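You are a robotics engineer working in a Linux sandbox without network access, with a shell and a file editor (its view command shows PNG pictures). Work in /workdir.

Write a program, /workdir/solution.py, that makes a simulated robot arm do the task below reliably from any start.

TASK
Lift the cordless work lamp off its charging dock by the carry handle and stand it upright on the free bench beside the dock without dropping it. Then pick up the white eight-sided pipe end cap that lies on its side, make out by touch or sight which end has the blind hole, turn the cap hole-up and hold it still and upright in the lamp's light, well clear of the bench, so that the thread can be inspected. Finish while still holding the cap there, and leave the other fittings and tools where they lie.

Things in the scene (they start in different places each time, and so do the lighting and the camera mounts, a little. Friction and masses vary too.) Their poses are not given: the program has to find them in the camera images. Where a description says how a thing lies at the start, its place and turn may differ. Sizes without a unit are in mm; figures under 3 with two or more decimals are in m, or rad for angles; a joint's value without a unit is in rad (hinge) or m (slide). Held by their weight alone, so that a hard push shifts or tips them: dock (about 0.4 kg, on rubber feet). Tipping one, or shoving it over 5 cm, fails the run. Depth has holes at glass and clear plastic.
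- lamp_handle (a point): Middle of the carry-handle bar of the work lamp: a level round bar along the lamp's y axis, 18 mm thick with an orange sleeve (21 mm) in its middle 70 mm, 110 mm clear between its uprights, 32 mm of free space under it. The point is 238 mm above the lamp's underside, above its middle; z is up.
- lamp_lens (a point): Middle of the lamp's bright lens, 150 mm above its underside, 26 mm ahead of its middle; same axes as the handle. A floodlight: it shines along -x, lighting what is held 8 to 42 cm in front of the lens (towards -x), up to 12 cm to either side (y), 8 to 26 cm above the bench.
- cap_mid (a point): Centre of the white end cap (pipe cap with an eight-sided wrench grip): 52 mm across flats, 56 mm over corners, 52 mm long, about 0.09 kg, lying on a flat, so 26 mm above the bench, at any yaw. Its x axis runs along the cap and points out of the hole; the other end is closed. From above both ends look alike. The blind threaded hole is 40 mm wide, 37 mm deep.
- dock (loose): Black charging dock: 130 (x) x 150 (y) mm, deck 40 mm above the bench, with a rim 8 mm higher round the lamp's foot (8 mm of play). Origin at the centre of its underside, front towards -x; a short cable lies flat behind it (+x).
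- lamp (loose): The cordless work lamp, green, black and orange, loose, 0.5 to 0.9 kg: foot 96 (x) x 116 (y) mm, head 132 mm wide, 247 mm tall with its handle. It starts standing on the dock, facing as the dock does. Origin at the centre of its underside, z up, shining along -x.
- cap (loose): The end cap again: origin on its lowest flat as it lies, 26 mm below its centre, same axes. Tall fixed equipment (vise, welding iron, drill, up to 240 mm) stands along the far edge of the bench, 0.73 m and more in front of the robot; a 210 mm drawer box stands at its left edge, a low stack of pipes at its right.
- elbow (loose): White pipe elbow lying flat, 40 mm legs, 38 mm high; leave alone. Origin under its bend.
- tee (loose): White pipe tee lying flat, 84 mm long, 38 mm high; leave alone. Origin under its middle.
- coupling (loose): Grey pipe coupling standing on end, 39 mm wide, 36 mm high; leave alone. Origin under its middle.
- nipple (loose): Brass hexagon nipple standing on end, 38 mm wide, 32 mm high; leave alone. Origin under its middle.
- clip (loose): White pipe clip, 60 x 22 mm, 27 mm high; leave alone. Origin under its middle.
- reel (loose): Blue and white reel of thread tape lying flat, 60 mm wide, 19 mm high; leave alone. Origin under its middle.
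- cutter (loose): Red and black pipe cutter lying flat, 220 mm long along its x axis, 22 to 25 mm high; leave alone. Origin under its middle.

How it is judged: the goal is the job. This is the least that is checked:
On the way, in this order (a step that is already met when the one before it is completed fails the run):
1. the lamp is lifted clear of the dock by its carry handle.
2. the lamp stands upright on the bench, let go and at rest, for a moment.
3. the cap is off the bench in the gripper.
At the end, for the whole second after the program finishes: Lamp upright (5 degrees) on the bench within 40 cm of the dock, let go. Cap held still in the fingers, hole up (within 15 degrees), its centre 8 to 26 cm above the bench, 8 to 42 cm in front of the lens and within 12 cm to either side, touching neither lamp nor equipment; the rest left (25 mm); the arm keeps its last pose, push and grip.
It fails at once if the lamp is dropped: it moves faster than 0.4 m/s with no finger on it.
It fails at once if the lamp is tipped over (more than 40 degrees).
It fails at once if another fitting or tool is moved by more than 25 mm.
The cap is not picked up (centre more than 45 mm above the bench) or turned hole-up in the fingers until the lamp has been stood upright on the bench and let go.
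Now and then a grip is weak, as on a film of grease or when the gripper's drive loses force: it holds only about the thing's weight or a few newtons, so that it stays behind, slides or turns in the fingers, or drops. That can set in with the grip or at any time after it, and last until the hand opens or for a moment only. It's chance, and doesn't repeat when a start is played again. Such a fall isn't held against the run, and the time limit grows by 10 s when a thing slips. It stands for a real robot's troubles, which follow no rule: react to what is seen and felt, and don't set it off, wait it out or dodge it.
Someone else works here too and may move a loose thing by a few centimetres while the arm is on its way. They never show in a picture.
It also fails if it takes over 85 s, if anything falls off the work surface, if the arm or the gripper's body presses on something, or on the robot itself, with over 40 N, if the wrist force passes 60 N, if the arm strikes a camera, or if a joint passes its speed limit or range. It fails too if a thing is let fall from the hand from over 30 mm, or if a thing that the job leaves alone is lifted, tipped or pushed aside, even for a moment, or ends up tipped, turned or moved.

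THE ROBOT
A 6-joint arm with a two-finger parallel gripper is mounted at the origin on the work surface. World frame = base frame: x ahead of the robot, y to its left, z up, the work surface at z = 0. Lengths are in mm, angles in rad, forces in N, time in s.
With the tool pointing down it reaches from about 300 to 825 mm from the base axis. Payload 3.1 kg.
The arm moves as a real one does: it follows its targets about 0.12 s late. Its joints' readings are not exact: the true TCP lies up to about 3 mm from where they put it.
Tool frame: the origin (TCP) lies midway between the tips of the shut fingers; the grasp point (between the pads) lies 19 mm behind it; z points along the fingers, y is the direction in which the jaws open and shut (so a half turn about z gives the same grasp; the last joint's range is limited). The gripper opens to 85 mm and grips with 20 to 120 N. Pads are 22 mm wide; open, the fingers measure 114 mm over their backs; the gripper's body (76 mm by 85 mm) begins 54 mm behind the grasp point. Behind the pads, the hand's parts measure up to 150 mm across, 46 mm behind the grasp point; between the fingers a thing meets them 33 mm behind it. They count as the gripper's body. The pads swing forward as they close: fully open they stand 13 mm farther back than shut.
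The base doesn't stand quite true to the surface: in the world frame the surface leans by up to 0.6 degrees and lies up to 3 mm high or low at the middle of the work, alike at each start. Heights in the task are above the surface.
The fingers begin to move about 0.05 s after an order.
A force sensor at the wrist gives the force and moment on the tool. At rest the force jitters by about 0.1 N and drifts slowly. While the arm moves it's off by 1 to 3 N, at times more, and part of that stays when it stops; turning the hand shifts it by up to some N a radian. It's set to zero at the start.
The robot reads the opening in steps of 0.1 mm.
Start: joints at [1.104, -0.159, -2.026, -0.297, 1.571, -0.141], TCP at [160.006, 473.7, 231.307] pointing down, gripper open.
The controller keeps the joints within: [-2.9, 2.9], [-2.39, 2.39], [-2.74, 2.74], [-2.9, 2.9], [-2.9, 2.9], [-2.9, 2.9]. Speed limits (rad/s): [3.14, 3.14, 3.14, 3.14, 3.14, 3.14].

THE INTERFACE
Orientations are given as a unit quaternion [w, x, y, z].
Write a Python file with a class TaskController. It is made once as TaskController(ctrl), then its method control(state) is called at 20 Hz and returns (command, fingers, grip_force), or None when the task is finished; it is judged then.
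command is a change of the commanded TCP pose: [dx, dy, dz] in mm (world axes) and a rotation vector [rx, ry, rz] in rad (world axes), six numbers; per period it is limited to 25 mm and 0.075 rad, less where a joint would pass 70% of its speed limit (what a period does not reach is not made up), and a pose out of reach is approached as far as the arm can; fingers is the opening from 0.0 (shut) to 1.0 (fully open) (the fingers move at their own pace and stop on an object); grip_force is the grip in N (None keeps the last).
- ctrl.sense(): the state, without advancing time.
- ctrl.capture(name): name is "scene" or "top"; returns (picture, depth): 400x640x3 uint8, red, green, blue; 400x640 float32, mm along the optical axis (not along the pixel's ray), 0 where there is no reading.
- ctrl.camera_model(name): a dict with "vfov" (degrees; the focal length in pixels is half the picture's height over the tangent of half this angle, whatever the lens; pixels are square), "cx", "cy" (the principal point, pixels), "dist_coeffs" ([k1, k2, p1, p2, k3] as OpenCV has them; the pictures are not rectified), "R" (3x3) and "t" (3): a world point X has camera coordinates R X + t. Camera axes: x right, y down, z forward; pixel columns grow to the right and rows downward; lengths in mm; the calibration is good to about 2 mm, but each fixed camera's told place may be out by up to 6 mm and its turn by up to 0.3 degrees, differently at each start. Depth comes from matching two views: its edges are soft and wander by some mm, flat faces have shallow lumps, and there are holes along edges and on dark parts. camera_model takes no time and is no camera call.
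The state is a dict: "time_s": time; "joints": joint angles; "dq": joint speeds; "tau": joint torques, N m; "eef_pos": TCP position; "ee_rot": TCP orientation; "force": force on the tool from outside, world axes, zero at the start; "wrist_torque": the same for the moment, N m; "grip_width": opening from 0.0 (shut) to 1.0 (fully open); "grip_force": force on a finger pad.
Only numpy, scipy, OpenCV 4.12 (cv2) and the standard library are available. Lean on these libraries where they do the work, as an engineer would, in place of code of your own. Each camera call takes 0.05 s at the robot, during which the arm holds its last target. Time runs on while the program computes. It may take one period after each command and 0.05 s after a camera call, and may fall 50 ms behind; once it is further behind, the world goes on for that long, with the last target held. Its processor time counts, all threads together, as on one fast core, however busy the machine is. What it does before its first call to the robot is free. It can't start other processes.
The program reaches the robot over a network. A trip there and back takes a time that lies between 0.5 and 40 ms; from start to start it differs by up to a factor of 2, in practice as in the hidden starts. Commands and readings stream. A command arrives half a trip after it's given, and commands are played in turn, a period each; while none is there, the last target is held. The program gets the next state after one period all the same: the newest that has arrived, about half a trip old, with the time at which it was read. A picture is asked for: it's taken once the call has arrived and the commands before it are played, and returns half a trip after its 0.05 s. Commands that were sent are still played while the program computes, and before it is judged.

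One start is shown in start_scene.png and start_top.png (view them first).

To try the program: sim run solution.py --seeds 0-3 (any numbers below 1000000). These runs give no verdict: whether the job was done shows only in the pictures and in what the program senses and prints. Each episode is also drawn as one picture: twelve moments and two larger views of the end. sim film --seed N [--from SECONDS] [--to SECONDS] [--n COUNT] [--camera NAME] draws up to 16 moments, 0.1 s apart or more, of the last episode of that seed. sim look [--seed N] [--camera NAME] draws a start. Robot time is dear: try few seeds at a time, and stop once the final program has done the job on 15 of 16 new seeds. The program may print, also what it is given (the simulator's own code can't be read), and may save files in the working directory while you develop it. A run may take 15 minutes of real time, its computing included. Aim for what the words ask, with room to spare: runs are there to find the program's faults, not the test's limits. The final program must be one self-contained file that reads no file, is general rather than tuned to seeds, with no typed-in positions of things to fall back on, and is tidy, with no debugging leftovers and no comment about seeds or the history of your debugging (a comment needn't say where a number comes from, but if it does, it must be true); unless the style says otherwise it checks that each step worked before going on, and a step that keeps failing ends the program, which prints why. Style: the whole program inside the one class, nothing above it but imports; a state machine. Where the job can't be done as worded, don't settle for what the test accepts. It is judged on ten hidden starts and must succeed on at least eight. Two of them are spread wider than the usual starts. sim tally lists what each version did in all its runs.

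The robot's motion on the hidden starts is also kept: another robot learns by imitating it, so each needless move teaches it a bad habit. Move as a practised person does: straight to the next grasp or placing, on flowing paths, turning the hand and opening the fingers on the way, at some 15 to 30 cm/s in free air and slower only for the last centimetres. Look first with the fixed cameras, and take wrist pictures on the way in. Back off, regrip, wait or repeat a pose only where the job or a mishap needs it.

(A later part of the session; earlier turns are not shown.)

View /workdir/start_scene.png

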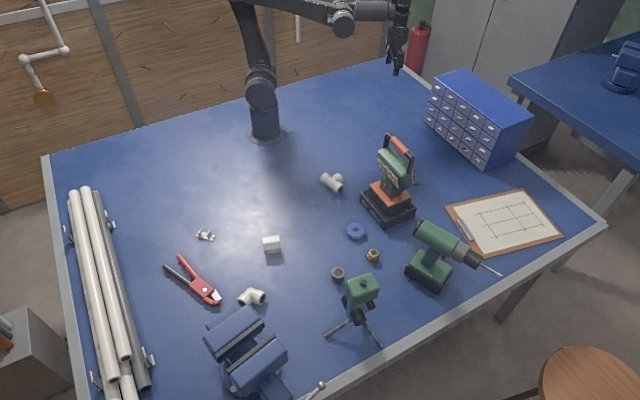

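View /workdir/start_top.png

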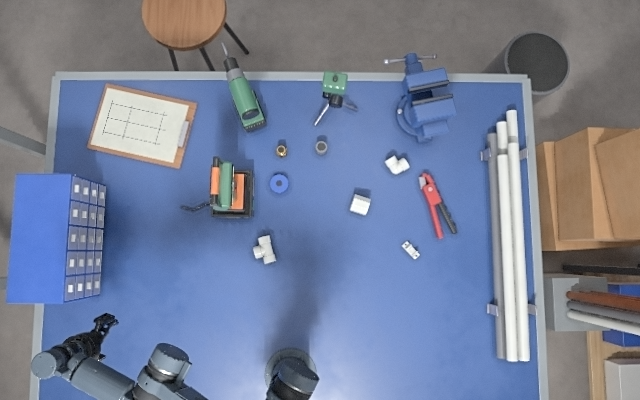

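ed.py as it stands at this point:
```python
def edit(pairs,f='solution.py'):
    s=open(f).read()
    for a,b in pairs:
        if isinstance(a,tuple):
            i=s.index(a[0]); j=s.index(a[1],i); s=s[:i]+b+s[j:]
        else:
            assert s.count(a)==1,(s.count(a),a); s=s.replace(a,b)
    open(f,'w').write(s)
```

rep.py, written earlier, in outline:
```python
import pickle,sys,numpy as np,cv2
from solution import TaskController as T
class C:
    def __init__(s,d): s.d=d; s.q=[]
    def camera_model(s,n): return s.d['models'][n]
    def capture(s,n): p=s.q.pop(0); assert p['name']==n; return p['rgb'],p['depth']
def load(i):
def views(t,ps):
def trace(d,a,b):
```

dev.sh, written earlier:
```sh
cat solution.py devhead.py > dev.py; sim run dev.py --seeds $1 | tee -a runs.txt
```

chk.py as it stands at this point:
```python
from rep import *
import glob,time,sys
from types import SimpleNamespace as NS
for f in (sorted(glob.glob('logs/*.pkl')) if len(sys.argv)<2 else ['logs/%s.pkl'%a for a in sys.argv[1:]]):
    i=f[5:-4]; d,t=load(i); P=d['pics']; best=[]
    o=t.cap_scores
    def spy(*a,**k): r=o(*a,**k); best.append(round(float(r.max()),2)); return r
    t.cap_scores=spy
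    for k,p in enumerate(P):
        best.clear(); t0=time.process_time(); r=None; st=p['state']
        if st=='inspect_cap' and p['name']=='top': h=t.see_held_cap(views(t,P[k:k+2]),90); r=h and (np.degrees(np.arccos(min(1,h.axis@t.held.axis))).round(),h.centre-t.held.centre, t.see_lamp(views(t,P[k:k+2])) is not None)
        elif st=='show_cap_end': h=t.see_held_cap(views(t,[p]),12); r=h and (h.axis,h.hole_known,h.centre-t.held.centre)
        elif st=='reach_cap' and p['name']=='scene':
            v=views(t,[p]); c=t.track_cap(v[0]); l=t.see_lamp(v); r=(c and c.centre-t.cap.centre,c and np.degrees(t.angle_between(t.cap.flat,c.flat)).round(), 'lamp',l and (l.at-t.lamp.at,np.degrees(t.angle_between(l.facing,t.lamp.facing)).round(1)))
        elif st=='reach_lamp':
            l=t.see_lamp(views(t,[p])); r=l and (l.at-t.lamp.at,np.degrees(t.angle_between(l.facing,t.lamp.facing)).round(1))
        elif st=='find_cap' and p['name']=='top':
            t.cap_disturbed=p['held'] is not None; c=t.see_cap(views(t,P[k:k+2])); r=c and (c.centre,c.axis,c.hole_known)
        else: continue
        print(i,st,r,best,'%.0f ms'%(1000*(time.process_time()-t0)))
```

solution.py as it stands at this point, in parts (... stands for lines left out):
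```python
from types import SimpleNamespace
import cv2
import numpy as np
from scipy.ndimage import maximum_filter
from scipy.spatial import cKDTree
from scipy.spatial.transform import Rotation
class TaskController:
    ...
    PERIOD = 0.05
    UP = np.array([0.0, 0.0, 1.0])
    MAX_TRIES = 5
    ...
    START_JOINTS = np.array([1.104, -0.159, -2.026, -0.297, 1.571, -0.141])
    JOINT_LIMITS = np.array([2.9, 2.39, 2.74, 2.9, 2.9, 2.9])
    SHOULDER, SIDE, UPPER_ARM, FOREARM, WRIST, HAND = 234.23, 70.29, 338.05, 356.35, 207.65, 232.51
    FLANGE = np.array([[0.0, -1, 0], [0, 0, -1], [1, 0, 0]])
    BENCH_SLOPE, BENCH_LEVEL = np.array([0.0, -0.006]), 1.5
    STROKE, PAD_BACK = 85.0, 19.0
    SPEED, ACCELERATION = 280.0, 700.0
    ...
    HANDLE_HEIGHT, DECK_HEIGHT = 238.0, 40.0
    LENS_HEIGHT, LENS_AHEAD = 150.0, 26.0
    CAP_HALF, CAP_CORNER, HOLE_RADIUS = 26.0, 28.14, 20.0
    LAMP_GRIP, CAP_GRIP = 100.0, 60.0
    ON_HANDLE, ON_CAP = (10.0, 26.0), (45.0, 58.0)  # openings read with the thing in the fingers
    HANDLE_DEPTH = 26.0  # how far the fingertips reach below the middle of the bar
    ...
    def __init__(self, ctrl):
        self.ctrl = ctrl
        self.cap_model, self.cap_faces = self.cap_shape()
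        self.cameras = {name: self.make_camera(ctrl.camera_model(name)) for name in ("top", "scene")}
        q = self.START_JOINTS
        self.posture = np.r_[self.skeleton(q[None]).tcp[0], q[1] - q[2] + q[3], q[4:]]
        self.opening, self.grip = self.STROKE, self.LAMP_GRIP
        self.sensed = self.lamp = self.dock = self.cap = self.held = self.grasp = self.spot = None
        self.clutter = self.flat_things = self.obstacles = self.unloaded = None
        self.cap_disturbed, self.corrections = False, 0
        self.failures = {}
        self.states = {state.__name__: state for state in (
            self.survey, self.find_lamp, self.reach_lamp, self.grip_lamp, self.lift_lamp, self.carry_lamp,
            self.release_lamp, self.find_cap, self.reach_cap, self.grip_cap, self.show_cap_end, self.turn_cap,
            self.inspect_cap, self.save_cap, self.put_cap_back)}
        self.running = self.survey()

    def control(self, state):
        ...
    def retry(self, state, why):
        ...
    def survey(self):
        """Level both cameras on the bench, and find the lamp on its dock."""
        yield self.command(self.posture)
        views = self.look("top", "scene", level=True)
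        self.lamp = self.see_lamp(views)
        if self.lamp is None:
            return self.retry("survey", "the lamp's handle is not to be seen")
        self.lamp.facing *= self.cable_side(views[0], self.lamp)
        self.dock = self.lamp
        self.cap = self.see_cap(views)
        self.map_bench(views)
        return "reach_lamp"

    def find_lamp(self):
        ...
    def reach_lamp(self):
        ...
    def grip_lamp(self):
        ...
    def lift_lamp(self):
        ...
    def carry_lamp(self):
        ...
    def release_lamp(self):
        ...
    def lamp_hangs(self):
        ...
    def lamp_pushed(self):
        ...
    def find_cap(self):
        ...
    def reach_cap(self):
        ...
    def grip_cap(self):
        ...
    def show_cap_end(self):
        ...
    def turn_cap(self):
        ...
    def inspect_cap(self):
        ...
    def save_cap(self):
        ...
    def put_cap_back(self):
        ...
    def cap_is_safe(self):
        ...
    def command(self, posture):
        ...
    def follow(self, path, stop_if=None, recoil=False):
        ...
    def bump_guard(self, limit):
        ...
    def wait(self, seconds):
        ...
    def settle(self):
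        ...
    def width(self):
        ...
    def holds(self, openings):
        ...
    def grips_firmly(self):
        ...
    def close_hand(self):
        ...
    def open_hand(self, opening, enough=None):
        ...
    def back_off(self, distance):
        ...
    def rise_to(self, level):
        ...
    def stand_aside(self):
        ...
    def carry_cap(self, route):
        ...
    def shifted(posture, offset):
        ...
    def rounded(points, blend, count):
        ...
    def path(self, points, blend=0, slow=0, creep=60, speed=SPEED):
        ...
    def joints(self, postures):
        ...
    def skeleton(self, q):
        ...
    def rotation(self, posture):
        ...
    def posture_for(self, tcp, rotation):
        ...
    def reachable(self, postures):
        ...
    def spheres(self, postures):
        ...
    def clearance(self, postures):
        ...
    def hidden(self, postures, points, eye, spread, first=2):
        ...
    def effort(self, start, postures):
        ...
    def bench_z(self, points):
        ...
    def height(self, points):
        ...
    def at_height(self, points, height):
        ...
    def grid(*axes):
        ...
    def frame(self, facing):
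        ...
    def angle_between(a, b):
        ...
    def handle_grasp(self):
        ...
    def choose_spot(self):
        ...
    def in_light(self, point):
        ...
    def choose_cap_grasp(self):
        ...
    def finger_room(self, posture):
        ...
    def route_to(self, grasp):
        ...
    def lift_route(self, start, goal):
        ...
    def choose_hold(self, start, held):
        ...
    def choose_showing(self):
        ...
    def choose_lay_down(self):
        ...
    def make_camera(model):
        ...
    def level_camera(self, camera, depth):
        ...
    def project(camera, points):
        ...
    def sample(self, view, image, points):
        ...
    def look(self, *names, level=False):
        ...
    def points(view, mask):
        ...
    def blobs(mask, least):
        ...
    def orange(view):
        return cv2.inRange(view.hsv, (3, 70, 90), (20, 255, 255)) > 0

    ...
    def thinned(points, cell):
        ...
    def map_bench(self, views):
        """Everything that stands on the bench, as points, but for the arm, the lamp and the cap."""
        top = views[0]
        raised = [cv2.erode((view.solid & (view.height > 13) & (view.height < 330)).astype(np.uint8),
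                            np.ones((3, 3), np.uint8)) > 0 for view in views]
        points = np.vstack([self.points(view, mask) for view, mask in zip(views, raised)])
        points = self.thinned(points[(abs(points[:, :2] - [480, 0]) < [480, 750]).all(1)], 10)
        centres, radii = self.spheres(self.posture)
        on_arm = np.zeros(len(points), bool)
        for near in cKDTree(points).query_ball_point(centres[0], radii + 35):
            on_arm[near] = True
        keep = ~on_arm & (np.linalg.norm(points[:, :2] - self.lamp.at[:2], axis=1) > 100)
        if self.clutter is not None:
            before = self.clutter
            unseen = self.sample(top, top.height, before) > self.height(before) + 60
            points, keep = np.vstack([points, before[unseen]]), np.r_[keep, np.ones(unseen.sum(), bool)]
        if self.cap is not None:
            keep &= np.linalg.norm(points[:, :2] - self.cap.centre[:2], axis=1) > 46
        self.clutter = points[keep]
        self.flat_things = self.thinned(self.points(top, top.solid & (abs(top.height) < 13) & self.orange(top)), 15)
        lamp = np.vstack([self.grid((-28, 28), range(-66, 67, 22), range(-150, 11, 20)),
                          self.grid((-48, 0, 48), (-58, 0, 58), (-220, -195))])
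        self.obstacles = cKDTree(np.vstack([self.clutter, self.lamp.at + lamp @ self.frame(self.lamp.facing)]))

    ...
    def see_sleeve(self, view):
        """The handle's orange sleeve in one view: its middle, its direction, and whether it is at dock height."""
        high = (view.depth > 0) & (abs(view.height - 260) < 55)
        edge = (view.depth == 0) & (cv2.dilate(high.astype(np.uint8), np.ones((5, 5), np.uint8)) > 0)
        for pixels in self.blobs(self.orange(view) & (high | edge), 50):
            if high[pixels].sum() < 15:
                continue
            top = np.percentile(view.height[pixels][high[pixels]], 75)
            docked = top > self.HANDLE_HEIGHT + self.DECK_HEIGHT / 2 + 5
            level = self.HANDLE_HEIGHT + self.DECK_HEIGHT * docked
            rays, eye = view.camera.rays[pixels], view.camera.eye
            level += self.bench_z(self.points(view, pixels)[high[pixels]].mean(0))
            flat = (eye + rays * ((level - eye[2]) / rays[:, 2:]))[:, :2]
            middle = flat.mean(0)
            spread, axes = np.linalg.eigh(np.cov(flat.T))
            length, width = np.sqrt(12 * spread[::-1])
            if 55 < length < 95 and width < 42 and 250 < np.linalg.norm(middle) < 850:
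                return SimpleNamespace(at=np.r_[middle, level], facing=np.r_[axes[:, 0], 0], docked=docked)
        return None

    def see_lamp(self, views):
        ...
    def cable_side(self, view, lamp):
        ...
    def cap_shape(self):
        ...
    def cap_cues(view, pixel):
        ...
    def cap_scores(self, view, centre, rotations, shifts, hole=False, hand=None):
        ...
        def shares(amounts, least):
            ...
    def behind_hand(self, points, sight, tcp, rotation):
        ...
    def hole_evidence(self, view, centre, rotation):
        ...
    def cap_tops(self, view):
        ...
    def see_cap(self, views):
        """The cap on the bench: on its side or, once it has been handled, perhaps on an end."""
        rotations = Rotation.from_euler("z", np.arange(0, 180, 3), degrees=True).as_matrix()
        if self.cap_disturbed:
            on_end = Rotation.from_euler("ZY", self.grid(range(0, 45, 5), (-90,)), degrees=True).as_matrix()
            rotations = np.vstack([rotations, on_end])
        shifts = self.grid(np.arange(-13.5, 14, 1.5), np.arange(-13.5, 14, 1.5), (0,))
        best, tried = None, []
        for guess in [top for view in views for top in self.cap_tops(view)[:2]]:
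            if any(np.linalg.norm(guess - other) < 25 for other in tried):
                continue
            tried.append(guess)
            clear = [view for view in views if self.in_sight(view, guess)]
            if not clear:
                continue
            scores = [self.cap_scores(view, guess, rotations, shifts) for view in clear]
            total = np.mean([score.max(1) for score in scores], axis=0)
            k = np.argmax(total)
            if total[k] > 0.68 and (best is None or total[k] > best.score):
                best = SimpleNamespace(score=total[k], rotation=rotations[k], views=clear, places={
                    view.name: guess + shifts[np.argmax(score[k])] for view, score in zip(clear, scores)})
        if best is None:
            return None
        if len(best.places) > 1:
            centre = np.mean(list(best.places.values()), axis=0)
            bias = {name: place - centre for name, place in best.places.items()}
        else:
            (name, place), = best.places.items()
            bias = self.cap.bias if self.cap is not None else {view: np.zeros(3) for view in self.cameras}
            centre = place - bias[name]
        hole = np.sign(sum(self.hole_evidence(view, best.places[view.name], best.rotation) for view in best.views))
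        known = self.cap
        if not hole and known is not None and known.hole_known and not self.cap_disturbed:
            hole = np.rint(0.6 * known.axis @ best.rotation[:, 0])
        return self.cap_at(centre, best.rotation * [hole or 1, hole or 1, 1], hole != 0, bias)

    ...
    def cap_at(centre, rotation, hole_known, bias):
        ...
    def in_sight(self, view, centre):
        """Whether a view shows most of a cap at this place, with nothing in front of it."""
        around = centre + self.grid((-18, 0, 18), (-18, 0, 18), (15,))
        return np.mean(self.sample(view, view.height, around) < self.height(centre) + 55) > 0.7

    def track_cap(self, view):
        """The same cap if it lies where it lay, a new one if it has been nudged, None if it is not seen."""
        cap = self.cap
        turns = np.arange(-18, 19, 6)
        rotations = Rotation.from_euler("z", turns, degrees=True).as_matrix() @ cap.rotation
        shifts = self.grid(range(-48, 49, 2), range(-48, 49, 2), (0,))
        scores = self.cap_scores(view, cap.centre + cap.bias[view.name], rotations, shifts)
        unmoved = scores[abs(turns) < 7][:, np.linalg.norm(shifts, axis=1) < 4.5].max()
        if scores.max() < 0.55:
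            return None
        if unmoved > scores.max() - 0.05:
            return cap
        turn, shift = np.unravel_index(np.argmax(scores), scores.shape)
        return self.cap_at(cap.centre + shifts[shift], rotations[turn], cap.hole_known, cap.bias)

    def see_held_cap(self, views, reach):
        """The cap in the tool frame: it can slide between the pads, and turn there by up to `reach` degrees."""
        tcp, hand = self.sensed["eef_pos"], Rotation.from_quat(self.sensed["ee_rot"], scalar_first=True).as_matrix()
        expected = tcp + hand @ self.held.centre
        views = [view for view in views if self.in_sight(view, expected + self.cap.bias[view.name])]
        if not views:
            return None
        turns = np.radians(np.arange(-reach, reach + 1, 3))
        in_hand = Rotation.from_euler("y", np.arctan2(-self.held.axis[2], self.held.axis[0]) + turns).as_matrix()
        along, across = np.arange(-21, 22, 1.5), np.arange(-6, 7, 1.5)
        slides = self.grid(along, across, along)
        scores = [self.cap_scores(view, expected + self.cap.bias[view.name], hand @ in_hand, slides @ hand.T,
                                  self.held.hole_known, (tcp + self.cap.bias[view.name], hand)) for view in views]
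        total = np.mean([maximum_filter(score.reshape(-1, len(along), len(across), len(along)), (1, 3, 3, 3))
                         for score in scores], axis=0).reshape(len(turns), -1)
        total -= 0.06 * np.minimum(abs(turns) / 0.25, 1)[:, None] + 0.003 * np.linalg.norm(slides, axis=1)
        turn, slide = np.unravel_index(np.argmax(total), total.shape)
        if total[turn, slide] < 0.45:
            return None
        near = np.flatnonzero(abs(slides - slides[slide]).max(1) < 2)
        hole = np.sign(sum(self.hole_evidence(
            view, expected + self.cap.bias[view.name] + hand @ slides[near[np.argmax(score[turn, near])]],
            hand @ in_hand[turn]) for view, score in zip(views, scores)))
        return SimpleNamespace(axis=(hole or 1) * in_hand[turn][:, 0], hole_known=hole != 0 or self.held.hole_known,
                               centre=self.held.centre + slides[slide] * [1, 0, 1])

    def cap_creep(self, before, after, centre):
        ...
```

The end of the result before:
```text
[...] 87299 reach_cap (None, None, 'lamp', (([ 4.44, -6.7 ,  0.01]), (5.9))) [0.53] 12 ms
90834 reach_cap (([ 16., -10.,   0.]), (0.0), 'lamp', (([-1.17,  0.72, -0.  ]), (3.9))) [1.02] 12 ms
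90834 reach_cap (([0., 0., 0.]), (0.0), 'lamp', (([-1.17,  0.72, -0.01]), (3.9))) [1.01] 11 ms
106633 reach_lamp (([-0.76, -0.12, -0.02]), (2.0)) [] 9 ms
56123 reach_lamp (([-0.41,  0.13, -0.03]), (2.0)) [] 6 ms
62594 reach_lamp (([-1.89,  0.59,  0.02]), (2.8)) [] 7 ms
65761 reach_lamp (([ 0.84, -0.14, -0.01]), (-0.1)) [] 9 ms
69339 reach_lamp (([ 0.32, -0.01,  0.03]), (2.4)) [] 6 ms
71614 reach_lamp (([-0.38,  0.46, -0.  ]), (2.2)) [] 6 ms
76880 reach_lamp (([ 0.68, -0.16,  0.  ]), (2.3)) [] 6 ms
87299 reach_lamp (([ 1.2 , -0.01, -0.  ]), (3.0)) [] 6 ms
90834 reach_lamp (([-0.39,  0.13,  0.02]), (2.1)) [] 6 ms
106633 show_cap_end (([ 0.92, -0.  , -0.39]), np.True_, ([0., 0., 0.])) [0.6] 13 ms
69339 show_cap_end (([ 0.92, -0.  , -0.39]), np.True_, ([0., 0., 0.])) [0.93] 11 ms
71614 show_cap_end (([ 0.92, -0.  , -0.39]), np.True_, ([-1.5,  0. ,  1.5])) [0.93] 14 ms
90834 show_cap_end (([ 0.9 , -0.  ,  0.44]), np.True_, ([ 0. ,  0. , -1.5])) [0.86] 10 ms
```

```bash
cd /workdir; cat > e4.py <<'E'
from ed import edit
edit([
("""        views = [view for view in views if self.in_sight(view, expected + self.cap.bias[view.name])]
""","""        top = (expected + self.CAP_HALF * self.UP)[None]
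        views = [view for view in views if self.hidden(self.posture, top, view.camera.eye, 0, first=5)[0] < 15]
"""),
("""        return np.mean(self.sample(view, view.height, around) < self.height(centre) + 55) > 0.7
""","""        seen = self.sample(view, np.where(view.depth > 0, view.height, 0), around)
        return np.mean(seen < self.height(centre) + 55) > 0.7
"""),
("self.sample(top, top.height, before)","self.sample(top, np.where(top.depth > 0, top.height, 0), before)"),
])
E
python3 e4.py; OMP_NUM_THREADS=1 python3 chk.py | sed 's/np.float64//g;s/array//g' | grep inspect
python3 - <<'E'
from rep import *
d,t=load('56123'); p=[p for p in d['pics'] if p['state']=='reach_cap'][0]; v=views(t,[p])[0]
u=tuple(t.project(v.camera,t.lamp.at)[0])
hi=((v.depth>0)&(abs(v.height-260)<55)); 
a=[cv2.getRectSubPix(x,(60,60),tuple(np.round(u)+.5)) for x in (v.rgb[...,::-1].copy(),(np.dstack([hi,v.depth==0,t.orange(v)])*255).astype('u1'))]
print(np.percentile(v.height[t.orange(v)&hi],[25,50,75]))
d,t=load('87299'); p=[p for p in d['pics'] if p['state']=='reach_cap'][0]; v=views(t,[p])[0]
u=tuple(t.project(v.camera,t.cap.centre)[0]); a.append(cv2.getRectSubPix(v.rgb[...,::-1].copy(),(60,60),u)); print(v.rgb[int(u[1]),int(u[0])])
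cv2.imwrite('o.png',cv2.resize(np.hstack(a),None,fx=7,fy=7,interpolation=0))
E
```

View /workdir/o.png

```text
106633 inspect_cap ((0.0), ([-1.5,  0. , -1.5]), True) [1.02, 0.73] 87 ms
106633 inspect_cap ((0.0), ([-1.5,  0. ,  0. ]), True) [1.0, 0.75] 87 ms
106633 inspect_cap ((0.0), ([-1.5,  0. ,  0. ]), True) [1.01, 0.73] 87 ms
56123 inspect_cap ((0.0), ([ 1.5,  0. , -3. ]), True) [1.04, 0.85] 87 ms
62594 inspect_cap ((0.0), ([0., 0., 0.]), True) [1.05, 0.75] 91 ms
65761 inspect_cap ((0.0), ([1.5, 0. , 0. ]), True) [0.99, 0.85] 88 ms
69339 inspect_cap ((0.0), ([0. , 0. , 1.5]), True) [0.92, 0.75] 85 ms
71614 inspect_cap ((3.0), ([0., 0., 0.]), True) [1.0, 0.84] 86 ms
71614 inspect_cap ((0.0), ([-1.5,  0. , -1.5]), True) [1.03, 0.65] 80 ms
76880 inspect_cap ((3.0), ([0., 0., 0.]), True) [1.01, 0.88] 68 ms
87299 inspect_cap ((0.0), ([0., 0., 0.]), True) [0.98, 0.81] 73 ms
90834 inspect_cap ((0.0), ([0. , 0. , 1.5]), True) [1.07, 0.84] 85 ms
[215.32 225.96 237.23]
[177 175 170]
```

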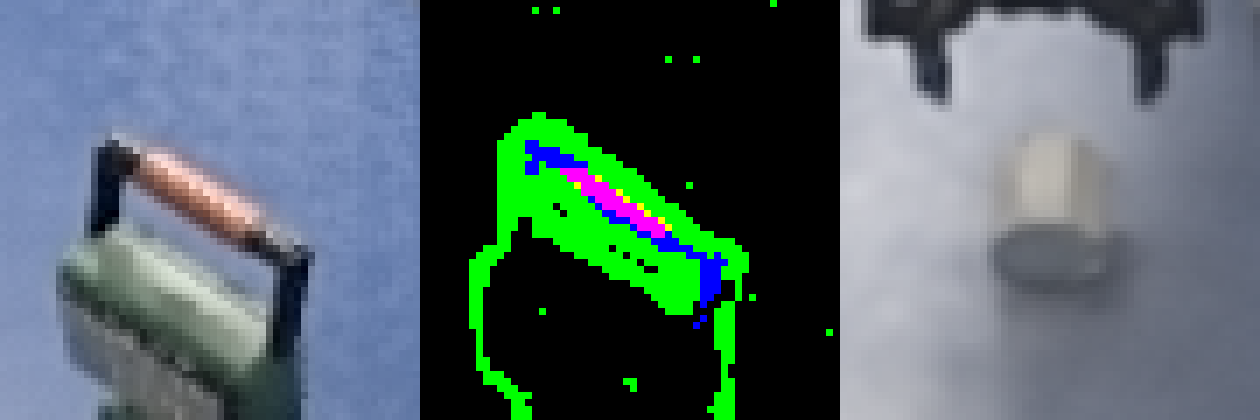

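```bash
cd /workdir; cat > e5.py <<'E'
from ed import edit
edit([
("""        return cv2.inRange(view.hsv, (3, 70, 90), (20, 255, 255)) > 0
""","""        red, green, blue = cv2.split(view.rgb)
        return (cv2.subtract(red, cv2.max(green, blue)) > 18) & (red > 80)
"""),
("""        for pixels in self.blobs(self.orange(view) & (high | edge), 50):
""","""        sleeve = (self.orange(view) & (high | edge)).astype(np.uint8)
        for pixels in self.blobs(cv2.morphologyEx(sleeve, cv2.MORPH_CLOSE, np.ones((3, 3), np.uint8)), 40):
"""),
("""            top = np.percentile(view.height[pixels][high[pixels]], 75)
            docked = top > self.HANDLE_HEIGHT + self.DECK_HEIGHT / 2 + 5
""","""            top = np.percentile(view.height[pixels][high[pixels]], 80)
            docked = top > self.HANDLE_HEIGHT + self.DECK_HEIGHT / 2 + 3
"""),
("""        if scores.max() < 0.55:
            return None
        if unmoved > scores.max() - 0.05:
            return cap
""","""        if unmoved > max(scores.max() - 0.05, 0.4):
            return cap
        if scores.max() < 0.55:
            return None
"""),
("total[k] > 0.68","total[k] > 0.62"),
])
E
python3 e5.py; cat > sl.py <<'E'
from rep import *
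import glob,re,solution,types,off,util
src=open('solution.py').read().replace("            if 55 < length","            LOG.append((view.name,docked,top,length,width,len(flat)))\n            if 55 < length")
LOG=[];ns={'LOG':LOG};exec(src,ns); ss=ns['TaskController'].see_sleeve
for f in glob.glob('logs/*.pkl'):
    d,t=load(f[5:-4])
    for p in d['pics']:
        if p['state'] in('survey','reach_lamp','reach_cap','inspect_cap'):
            if ss(t,views(t,[p])[0]) is None: print('none',f,p['state'],p['name'])
for i in range(16):
    t=off.setup(i)
    for v in t.look('top','scene'):
        if ss(t,v) is None: print('none',i,v.name)
for n in('top','scene'):
    for k in(0,1):
        a=np.array([l[2:] for l in LOG if l[0]==n and l[1]==k]); print(n,k,len(a),a.min(0),a.max(0))
E
python3 sl.py;  OMP_NUM_THREADS=1 python3 chk.py | sed 's/np.float64//g;s/array//g' | grep reach_; bash dev.sh 9-14
```

```text
top 0 12 [243.66  71.84  20.55 216.  ] [247.39  74.82  22.24 240.  ]
top 1 25 [283.24  72.84  20.76 225.  ] [289.2   75.64  24.52 266.  ]
scene 0 126 [214.4   60.75  19.8   45.  ] [245.31 542.15 112.27 935.  ]
scene 1 78 [280.78  58.18  20.61  40.  ] [314.2  260.39  62.12 197.  ]
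106633 reach_lamp (([-1.8 ,  0.35, -0.03]), (3.3)) [] 7 ms
106633 reach_cap (([10., 12.,  0.]), (6.0), 'lamp', (([-2.08, -0.69, -0.  ]), (3.8))) [0.88] 16 ms
106633 reach_cap (([0., 0., 0.]), (0.0), 'lamp', (([-2.11, -0.11, -0.01]), (4.8))) [0.69] 12 ms
56123 reach_lamp (([-2.42,  3.05, -0.03]), (4.9)) [] 5 ms
56123 reach_cap (([0., 0., 0.]), (0.0), 'lamp', (([-6.  ,  1.99,  0.01]), (3.8))) [0.77] 11 ms
62594 reach_lamp (([-2.86,  1.83,  0.01]), (2.8)) [] 5 ms
62594 reach_cap (([0., 0., 0.]), (0.0), 'lamp', (([-0.81, -1.05,  0.01]), (1.5))) [0.76] 13 ms
65761 reach_lamp (([ 0.4 ,  0.75, -0.01]), (1.1)) [] 7 ms
65761 reach_cap (([14., 26.,  0.]), (0.0), 'lamp', (([-3.61,  5.44, -0.02]), (2.3))) [0.63] 12 ms
65761 reach_cap (([0., 0., 0.]), (0.0), 'lamp', (([-1.47,  4.9 , -0.02]), (3.5))) [0.68] 10 ms
65761 reach_cap (([0., 0., 0.]), (0.0), 'lamp', (([-1.29,  5.33, -0.01]), (3.3))) [0.79] 11 ms
69339 reach_lamp (([-0.01,  1.19,  0.03]), (4.8)) [] 6 ms
69339 reach_cap (([0., 0., 0.]), (0.0), 'lamp', (([ 1.36,  2.03, -0.02]), (3.6))) [0.8] 11 ms
71614 reach_lamp (([-1.05,  2.39, -0.02]), (5.2)) [] 5 ms
71614 reach_cap (([0., 0., 0.]), (0.0), 'lamp', (([ 1.87, -3.26,  0.  ]), (4.2))) [0.95] 13 ms
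71614 reach_cap (([0., 0., 0.]), (0.0), 'lamp', (([0.36, 1.45, 0.01]), (5.0))) [0.59] 13 ms
76880 reach_lamp (([-0.74,  4.37, -0.02]), (1.1)) [] 6 ms
76880 reach_cap (([0., 0., 0.]), (0.0), 'lamp', (([-1.4 ,  2.29, -0.02]), (2.6))) [0.84] 13 ms
87299 reach_lamp (([-0.81,  1.18, -0.01]), (6.0)) [] 6 ms
87299 reach_cap (([0., 0., 0.]), (0.0), 'lamp', (([-0.1 , -3.29,  0.01]), (4.3))) [0.53] 11 ms
90834 reach_lamp (([-0.27,  2.68,  0.01]), (1.8)) [] 7 ms
90834 reach_cap (([ 16., -10.,   0.]), (0.0), 'lamp', (([-1.89,  3.1 , -0.02]), (3.8))) [1.02] 13 ms
90834 reach_cap (([0., 0., 0.]), (0.0), 'lamp', (([-1.81,  3.21, -0.02]), (4.2))) [1.01] 12 ms
seed 9: ran (16.48 s, 0.08 s of it while the program computed)
  peaks (forces smoothed over 0.04 s; joint_speed as a share of its limit): {'wrist_N': 11.2, 'joint_speed': 0.52}; upsets: ['cap was moved 22 mm at 9.8 s']
  printed:
    id 58704
      0.00 survey w 85.0 g 0 [0. 0. 0.]
      0.03 reach_lamp w 85.0 g 0 [ 0.17 -0.08 -0.07] [679.71 137.86 278.67] [ 0.24 -0.97  0.  ] [479.71 157.86 238.55]
      3.62 grip_lamp w 70.0 g 0 [-0.4   0.12  0.05]
      4.33 lift_lamp w 15.6 g 97 [-0.46 -0.09  2.01]
      4.88 carry_lamp w 15.6 g 97 [-0.04  0.36 -4.81]
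      7.08 release_lamp w 15.6 g 99 [-3.32  0.54 10.51]
      7.38 reach_cap w 31.3 g 0 [-0.34 -1.26  0.46] [ 371.95 -285.46   29.22] [-0.89 -0.45 -0.  ] True [ 371.95 -285.46   12.22    1.57    1.57   -1.28] 82.0
    10.1 s: the cap has been moved; going on with reach_cap.
      11.21 grip_cap w 82.0 g 0 [ 0.   -0.49 -0.58]
      11.81 turn_cap w 50.9 g 64 [ 0.33 -0.8   0.44] [-1.  0.  0.] [  0.   0. -17.]
      14.61 inspect_cap w 50.9 g 64 [-0.11 -0.44 -1.14]
    Done: the cap is held hole-up in the lamp's light, about 0 degrees off upright.
      held [-1.  0.  0.] [  0.   0. -17.] [ 416.54 -100.13  152.18    3.14    1.87   -0.  ]
seed 10: ran (15.69 s, 0.13 s of it while the program computed)
  peaks (forces smoothed over 0.04 s; joint_speed as a share of its limit): {'wrist_N': 14.49, 'joint_speed': 0.54}
  printed:
    id 95804
      0.00 survey w 85.0 g 0 [0. 0. 0.]
      0.08 reach_lamp w 85.0 g 0 [-0.08  0.04 -0.  ] [643.77 171.92 278.49] [-0.29 -0.96  0.  ] [473.77 231.92 238.11]
      3.48 grip_lamp w 70.0 g 0 [0.54 0.1  0.  ]
      4.17 lift_lamp w 15.6 g 97 [ 0.14 -0.18  1.73]
      4.72 carry_lamp w 15.6 g 98 [ 1.19 -0.27 -7.44]
      6.88 release_lamp w 15.6 g 101 [-5.3  -0.64 13.28]
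      7.17 reach_cap w 31.3 g 0 [-0.11 -0.45 -0.24] [ 464.1  -141.19   28.38] [ 0.59 -0.81 -0.  ] True [ 461.69 -137.87   18.67    1.94    1.73    0.4 ] 82.0
      10.66 grip_cap w 82.0 g 0 [ 0.49 -0.29  0.03]
      11.21 turn_cap w 50.6 g 62 [-0.02  0.21  0.09] [ 0.92 -0.   -0.39] [  0.     0.   -10.54]
      13.81 inspect_cap w 50.6 g 62 [ 0.19 -0.15 -1.02]
    Done: the cap is held hole-up in the lamp's light, about 3 degrees off upright.
      held [ 0.92 -0.   -0.39] [  0.     0.   -10.54] [428.59  56.16 192.01   1.05   0.47   1.  ]
seed 11: ran (16.14 s, 0.05 s of it while the program computed)
  peaks (forces smoothed over 0.04 s; joint_speed as a share of its limit): {'wrist_N': 12.09, 'joint_speed': 0.4}
  printed:
    id 53534
      0.00 survey w 85.0 g 0 [0. 0. 0.]
      0.03 reach_lamp w 85.0 g 0 [ 0.12 -0.   -0.04] [502.77 166.14 278.51] [-0.43 -0.9   0.  ] [342.77 256.14 237.96]
      3.14 grip_lamp w 70.0 g 0 [-0.34  0.17  0.38]
      3.84 lift_lamp w 15.6 g 97 [2.07 0.71 1.69]
      4.39 carry_lamp w 15.6 g 98 [ 1.01  0.58 -7.03]
      6.54 release_lamp w 15.6 g 100 [-4.09  0.39 11.33]
      6.84 reach_cap w 31.3 g 0 [-0.19 -0.03  0.95] [ 493.96 -276.02   29.12] [ 0.84 -0.54 -0.  ] True [ 490.51 -273.79   19.41    1.97    1.55   -0.05] 82.0
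      10.80 grip_cap w 82.0 g 0 [-0.18  0.14  0.01]
      11.35 turn_cap w 50.6 g 64 [ 1.92 -1.37  1.76] [ 0.92 -0.   -0.39] [  0.     0.   -10.54]
      14.25 inspect_cap w 50.6 g 64 [-0.12  0.02 -1.  ]
    Done: the cap is held hole-up in the lamp's light, about 0 degrees off upright.
      held [ 0.92 -0.   -0.39] [  0.     0.   -10.54] [320.65 -10.13 147.51   2.38   2.54  -2.48]
seed 12: ran (16.62 s, 0.22 s of it while the program computed)
  peaks (forces smoothed over 0.04 s; joint_speed as a share of its limit): {'wrist_N': 14.16, 'joint_speed': 0.37}
  printed:
    id 80286
      0.03 survey w 85.0 g 0 [ 0.16 -0.06 -0.12]
      0.08 reach_lamp w 85.0 g 0 [ 0.06 -0.04  0.07] [570.25 269.61 277.88] [-0.31 -0.95  0.  ] [400.25 329.61 237.52]
      3.21 grip_lamp w 70.0 g 0 [-0.35 -0.32  0.06]
      3.91 lift_lamp w 15.6 g 97 [1.   0.95 0.33]
      4.46 carry_lamp w 15.6 g 98 [ 0.19  0.91 -6.8 ]
      6.61 release_lamp w 15.6 g 100 [-5.77 -0.39 12.86]
      6.96 reach_cap w 37.5 g 0 [0.65 1.06 1.57] [ 638.31 -238.8    28.94] [1.   0.05 0.  ] True [ 634.21 -239.01   19.23    1.93    1.4    -0.43] 82.0
    10.4 s: the cap has been moved; going on with reach_cap.
      11.40 grip_cap w 82.0 g 0 [-0.72  1.   -0.23]
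      11.95 turn_cap w 52.2 g 60 [-1.44  1.59  5.5 ] [ 0.92  0.   -0.39] [  0.     0.   -10.54]
      14.70 inspect_cap w 52.2 g 60 [-0.15  0.36 -0.95]
    Done: the cap is held hole-up in the lamp's light, about 3 degrees off upright.
      held [ 0.92  0.   -0.39] [  0.     0.   -10.54] [351.7   16.42 147.35   2.21   2.63  -2.28]
seed 13: ran (16.5 s, 0.07 s of it while the program computed)
  peaks (forces smoothed over 0.04 s; joint_speed as a share of its limit): {'wrist_N': 9.92, 'joint_speed': 0.54}; upsets: ['cap was moved 32 mm at 8.6 s']
  printed:
    id 58730
      0.00 survey w 85.0 g 0 [0. 0. 0.]
      0.04 reach_lamp w 85.0 g 0 [0.21 0.01 0.01] [622.93 309.67 277.65] [-0.2  -0.98  0.  ] [442.93 329.67 237.52]
      3.17 grip_lamp w 70.0 g 0 [ 0.11  0.32 -0.14]
      3.88 lift_lamp w 15.6 g 97 [0.63 0.38 2.18]
      4.42 carry_lamp w 15.6 g 98 [ 1.   -0.49 -5.26]
      6.53 release_lamp w 15.6 g 100 [-3.51 -0.3   9.05]
      6.83 reach_cap w 32.5 g 0 [ 0.16 -0.    0.82] [459.12 -26.48  27.66] [-0.78  0.63  0.  ] True [459.12 -26.48  10.66   1.57   1.57   0.47] 82.0
    9.2 s: the cap has been moved; going on with reach_cap.
      10.34 grip_cap w 82.0 g 0 [ 0.23 -0.39  0.5 ]
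      10.94 turn_cap w 50.7 g 64 [0.79 0.38 2.89] [-1.  0.  0.] [  0.   0. -17.]
      11.14 save_cap w 51.6 g 12 [ 0.59  0.29 -2.15]
    11.8 s: the grip on the cap is weak; going on with grip_cap.
      11.84 grip_cap w 68.2 g 0 [ 0.46  0.15 -0.05]
      12.29 turn_cap w 50.7 g 65 [ 1.3   0.51 -1.36] [-1.  0.  0.] [  0.   0. -17.]
      14.64 inspect_cap w 50.7 g 65 [ 0.98 -0.3  -1.23]
    Done: the cap is held hole-up in the lamp's light, about 3 degrees off upright.
      held [-1.  0.  0.] [  0.   0. -17.] [378.11  72.   151.15   3.14   2.11  -0.  ]
seed 14: ran (15.19 s, 0.07 s of it while the program computed)
  peaks (forces smoothed over 0.04 s; joint_speed as a share of its limit): {'wrist_N': 8.38, 'joint_speed': 0.53}
  printed:
    id 89455
      0.00 survey w 85.0 g 0 [0. 0. 0.]
      0.03 reach_lamp w 85.0 g 0 [ 0.09 -0.   -0.01] [533.43 362.56 277.32] [ 0.33 -0.94  0.  ] [593.43 202.56 238.28]
      2.83 grip_lamp w 70.0 g 0 [-0.39  0.28  0.26]
      3.53 lift_lamp w 15.6 g 97 [0.39 0.51 1.13]
      4.08 carry_lamp w 15.6 g 98 [ 0.87  0.13 -4.57]
      6.13 release_lamp w 15.6 g 99 [-3.29 -0.96  7.77]
      6.43 reach_cap w 31.3 g 0 [0.18 0.34 0.18] [ 457.4  -193.79   28.64] [-0.93 -0.36 -0.  ] True [ 457.4  -193.79   11.64    1.57    1.57   -0.91] 82.0
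      9.91 grip_cap w 82.0 g 0 [-0.95  0.44 -0.56]
      10.51 turn_cap w 50.7 g 65 [ 0.54 -0.56  0.02] [-1.  0.  0.] [  0.   0. -17.]
      13.31 inspect_cap w 50.7 g 65 [-0.03 -0.05 -1.  ]
    Done: the cap is held hole-up in the lamp's light, about 0 degrees off upright.
      held [-1.  0.  0.] [  0.   0. -17.] [484.35 -42.37 151.83   3.14   2.    -0.  ]
seed 9 drawn, picture: /workdir/pics/film_32_9.png
seed 10 drawn, picture: /workdir/pics/film_32_10.png
seed 11 drawn, picture: /workdir/pics/film_32_11.png
seed 12 drawn, picture: /workdir/pics/film_32_12.png
seed 13 drawn, picture: /workdir/pics/film_32_13.png
seed 14 drawn, picture: /workdir/pics/film_32_14.png
6 run
```

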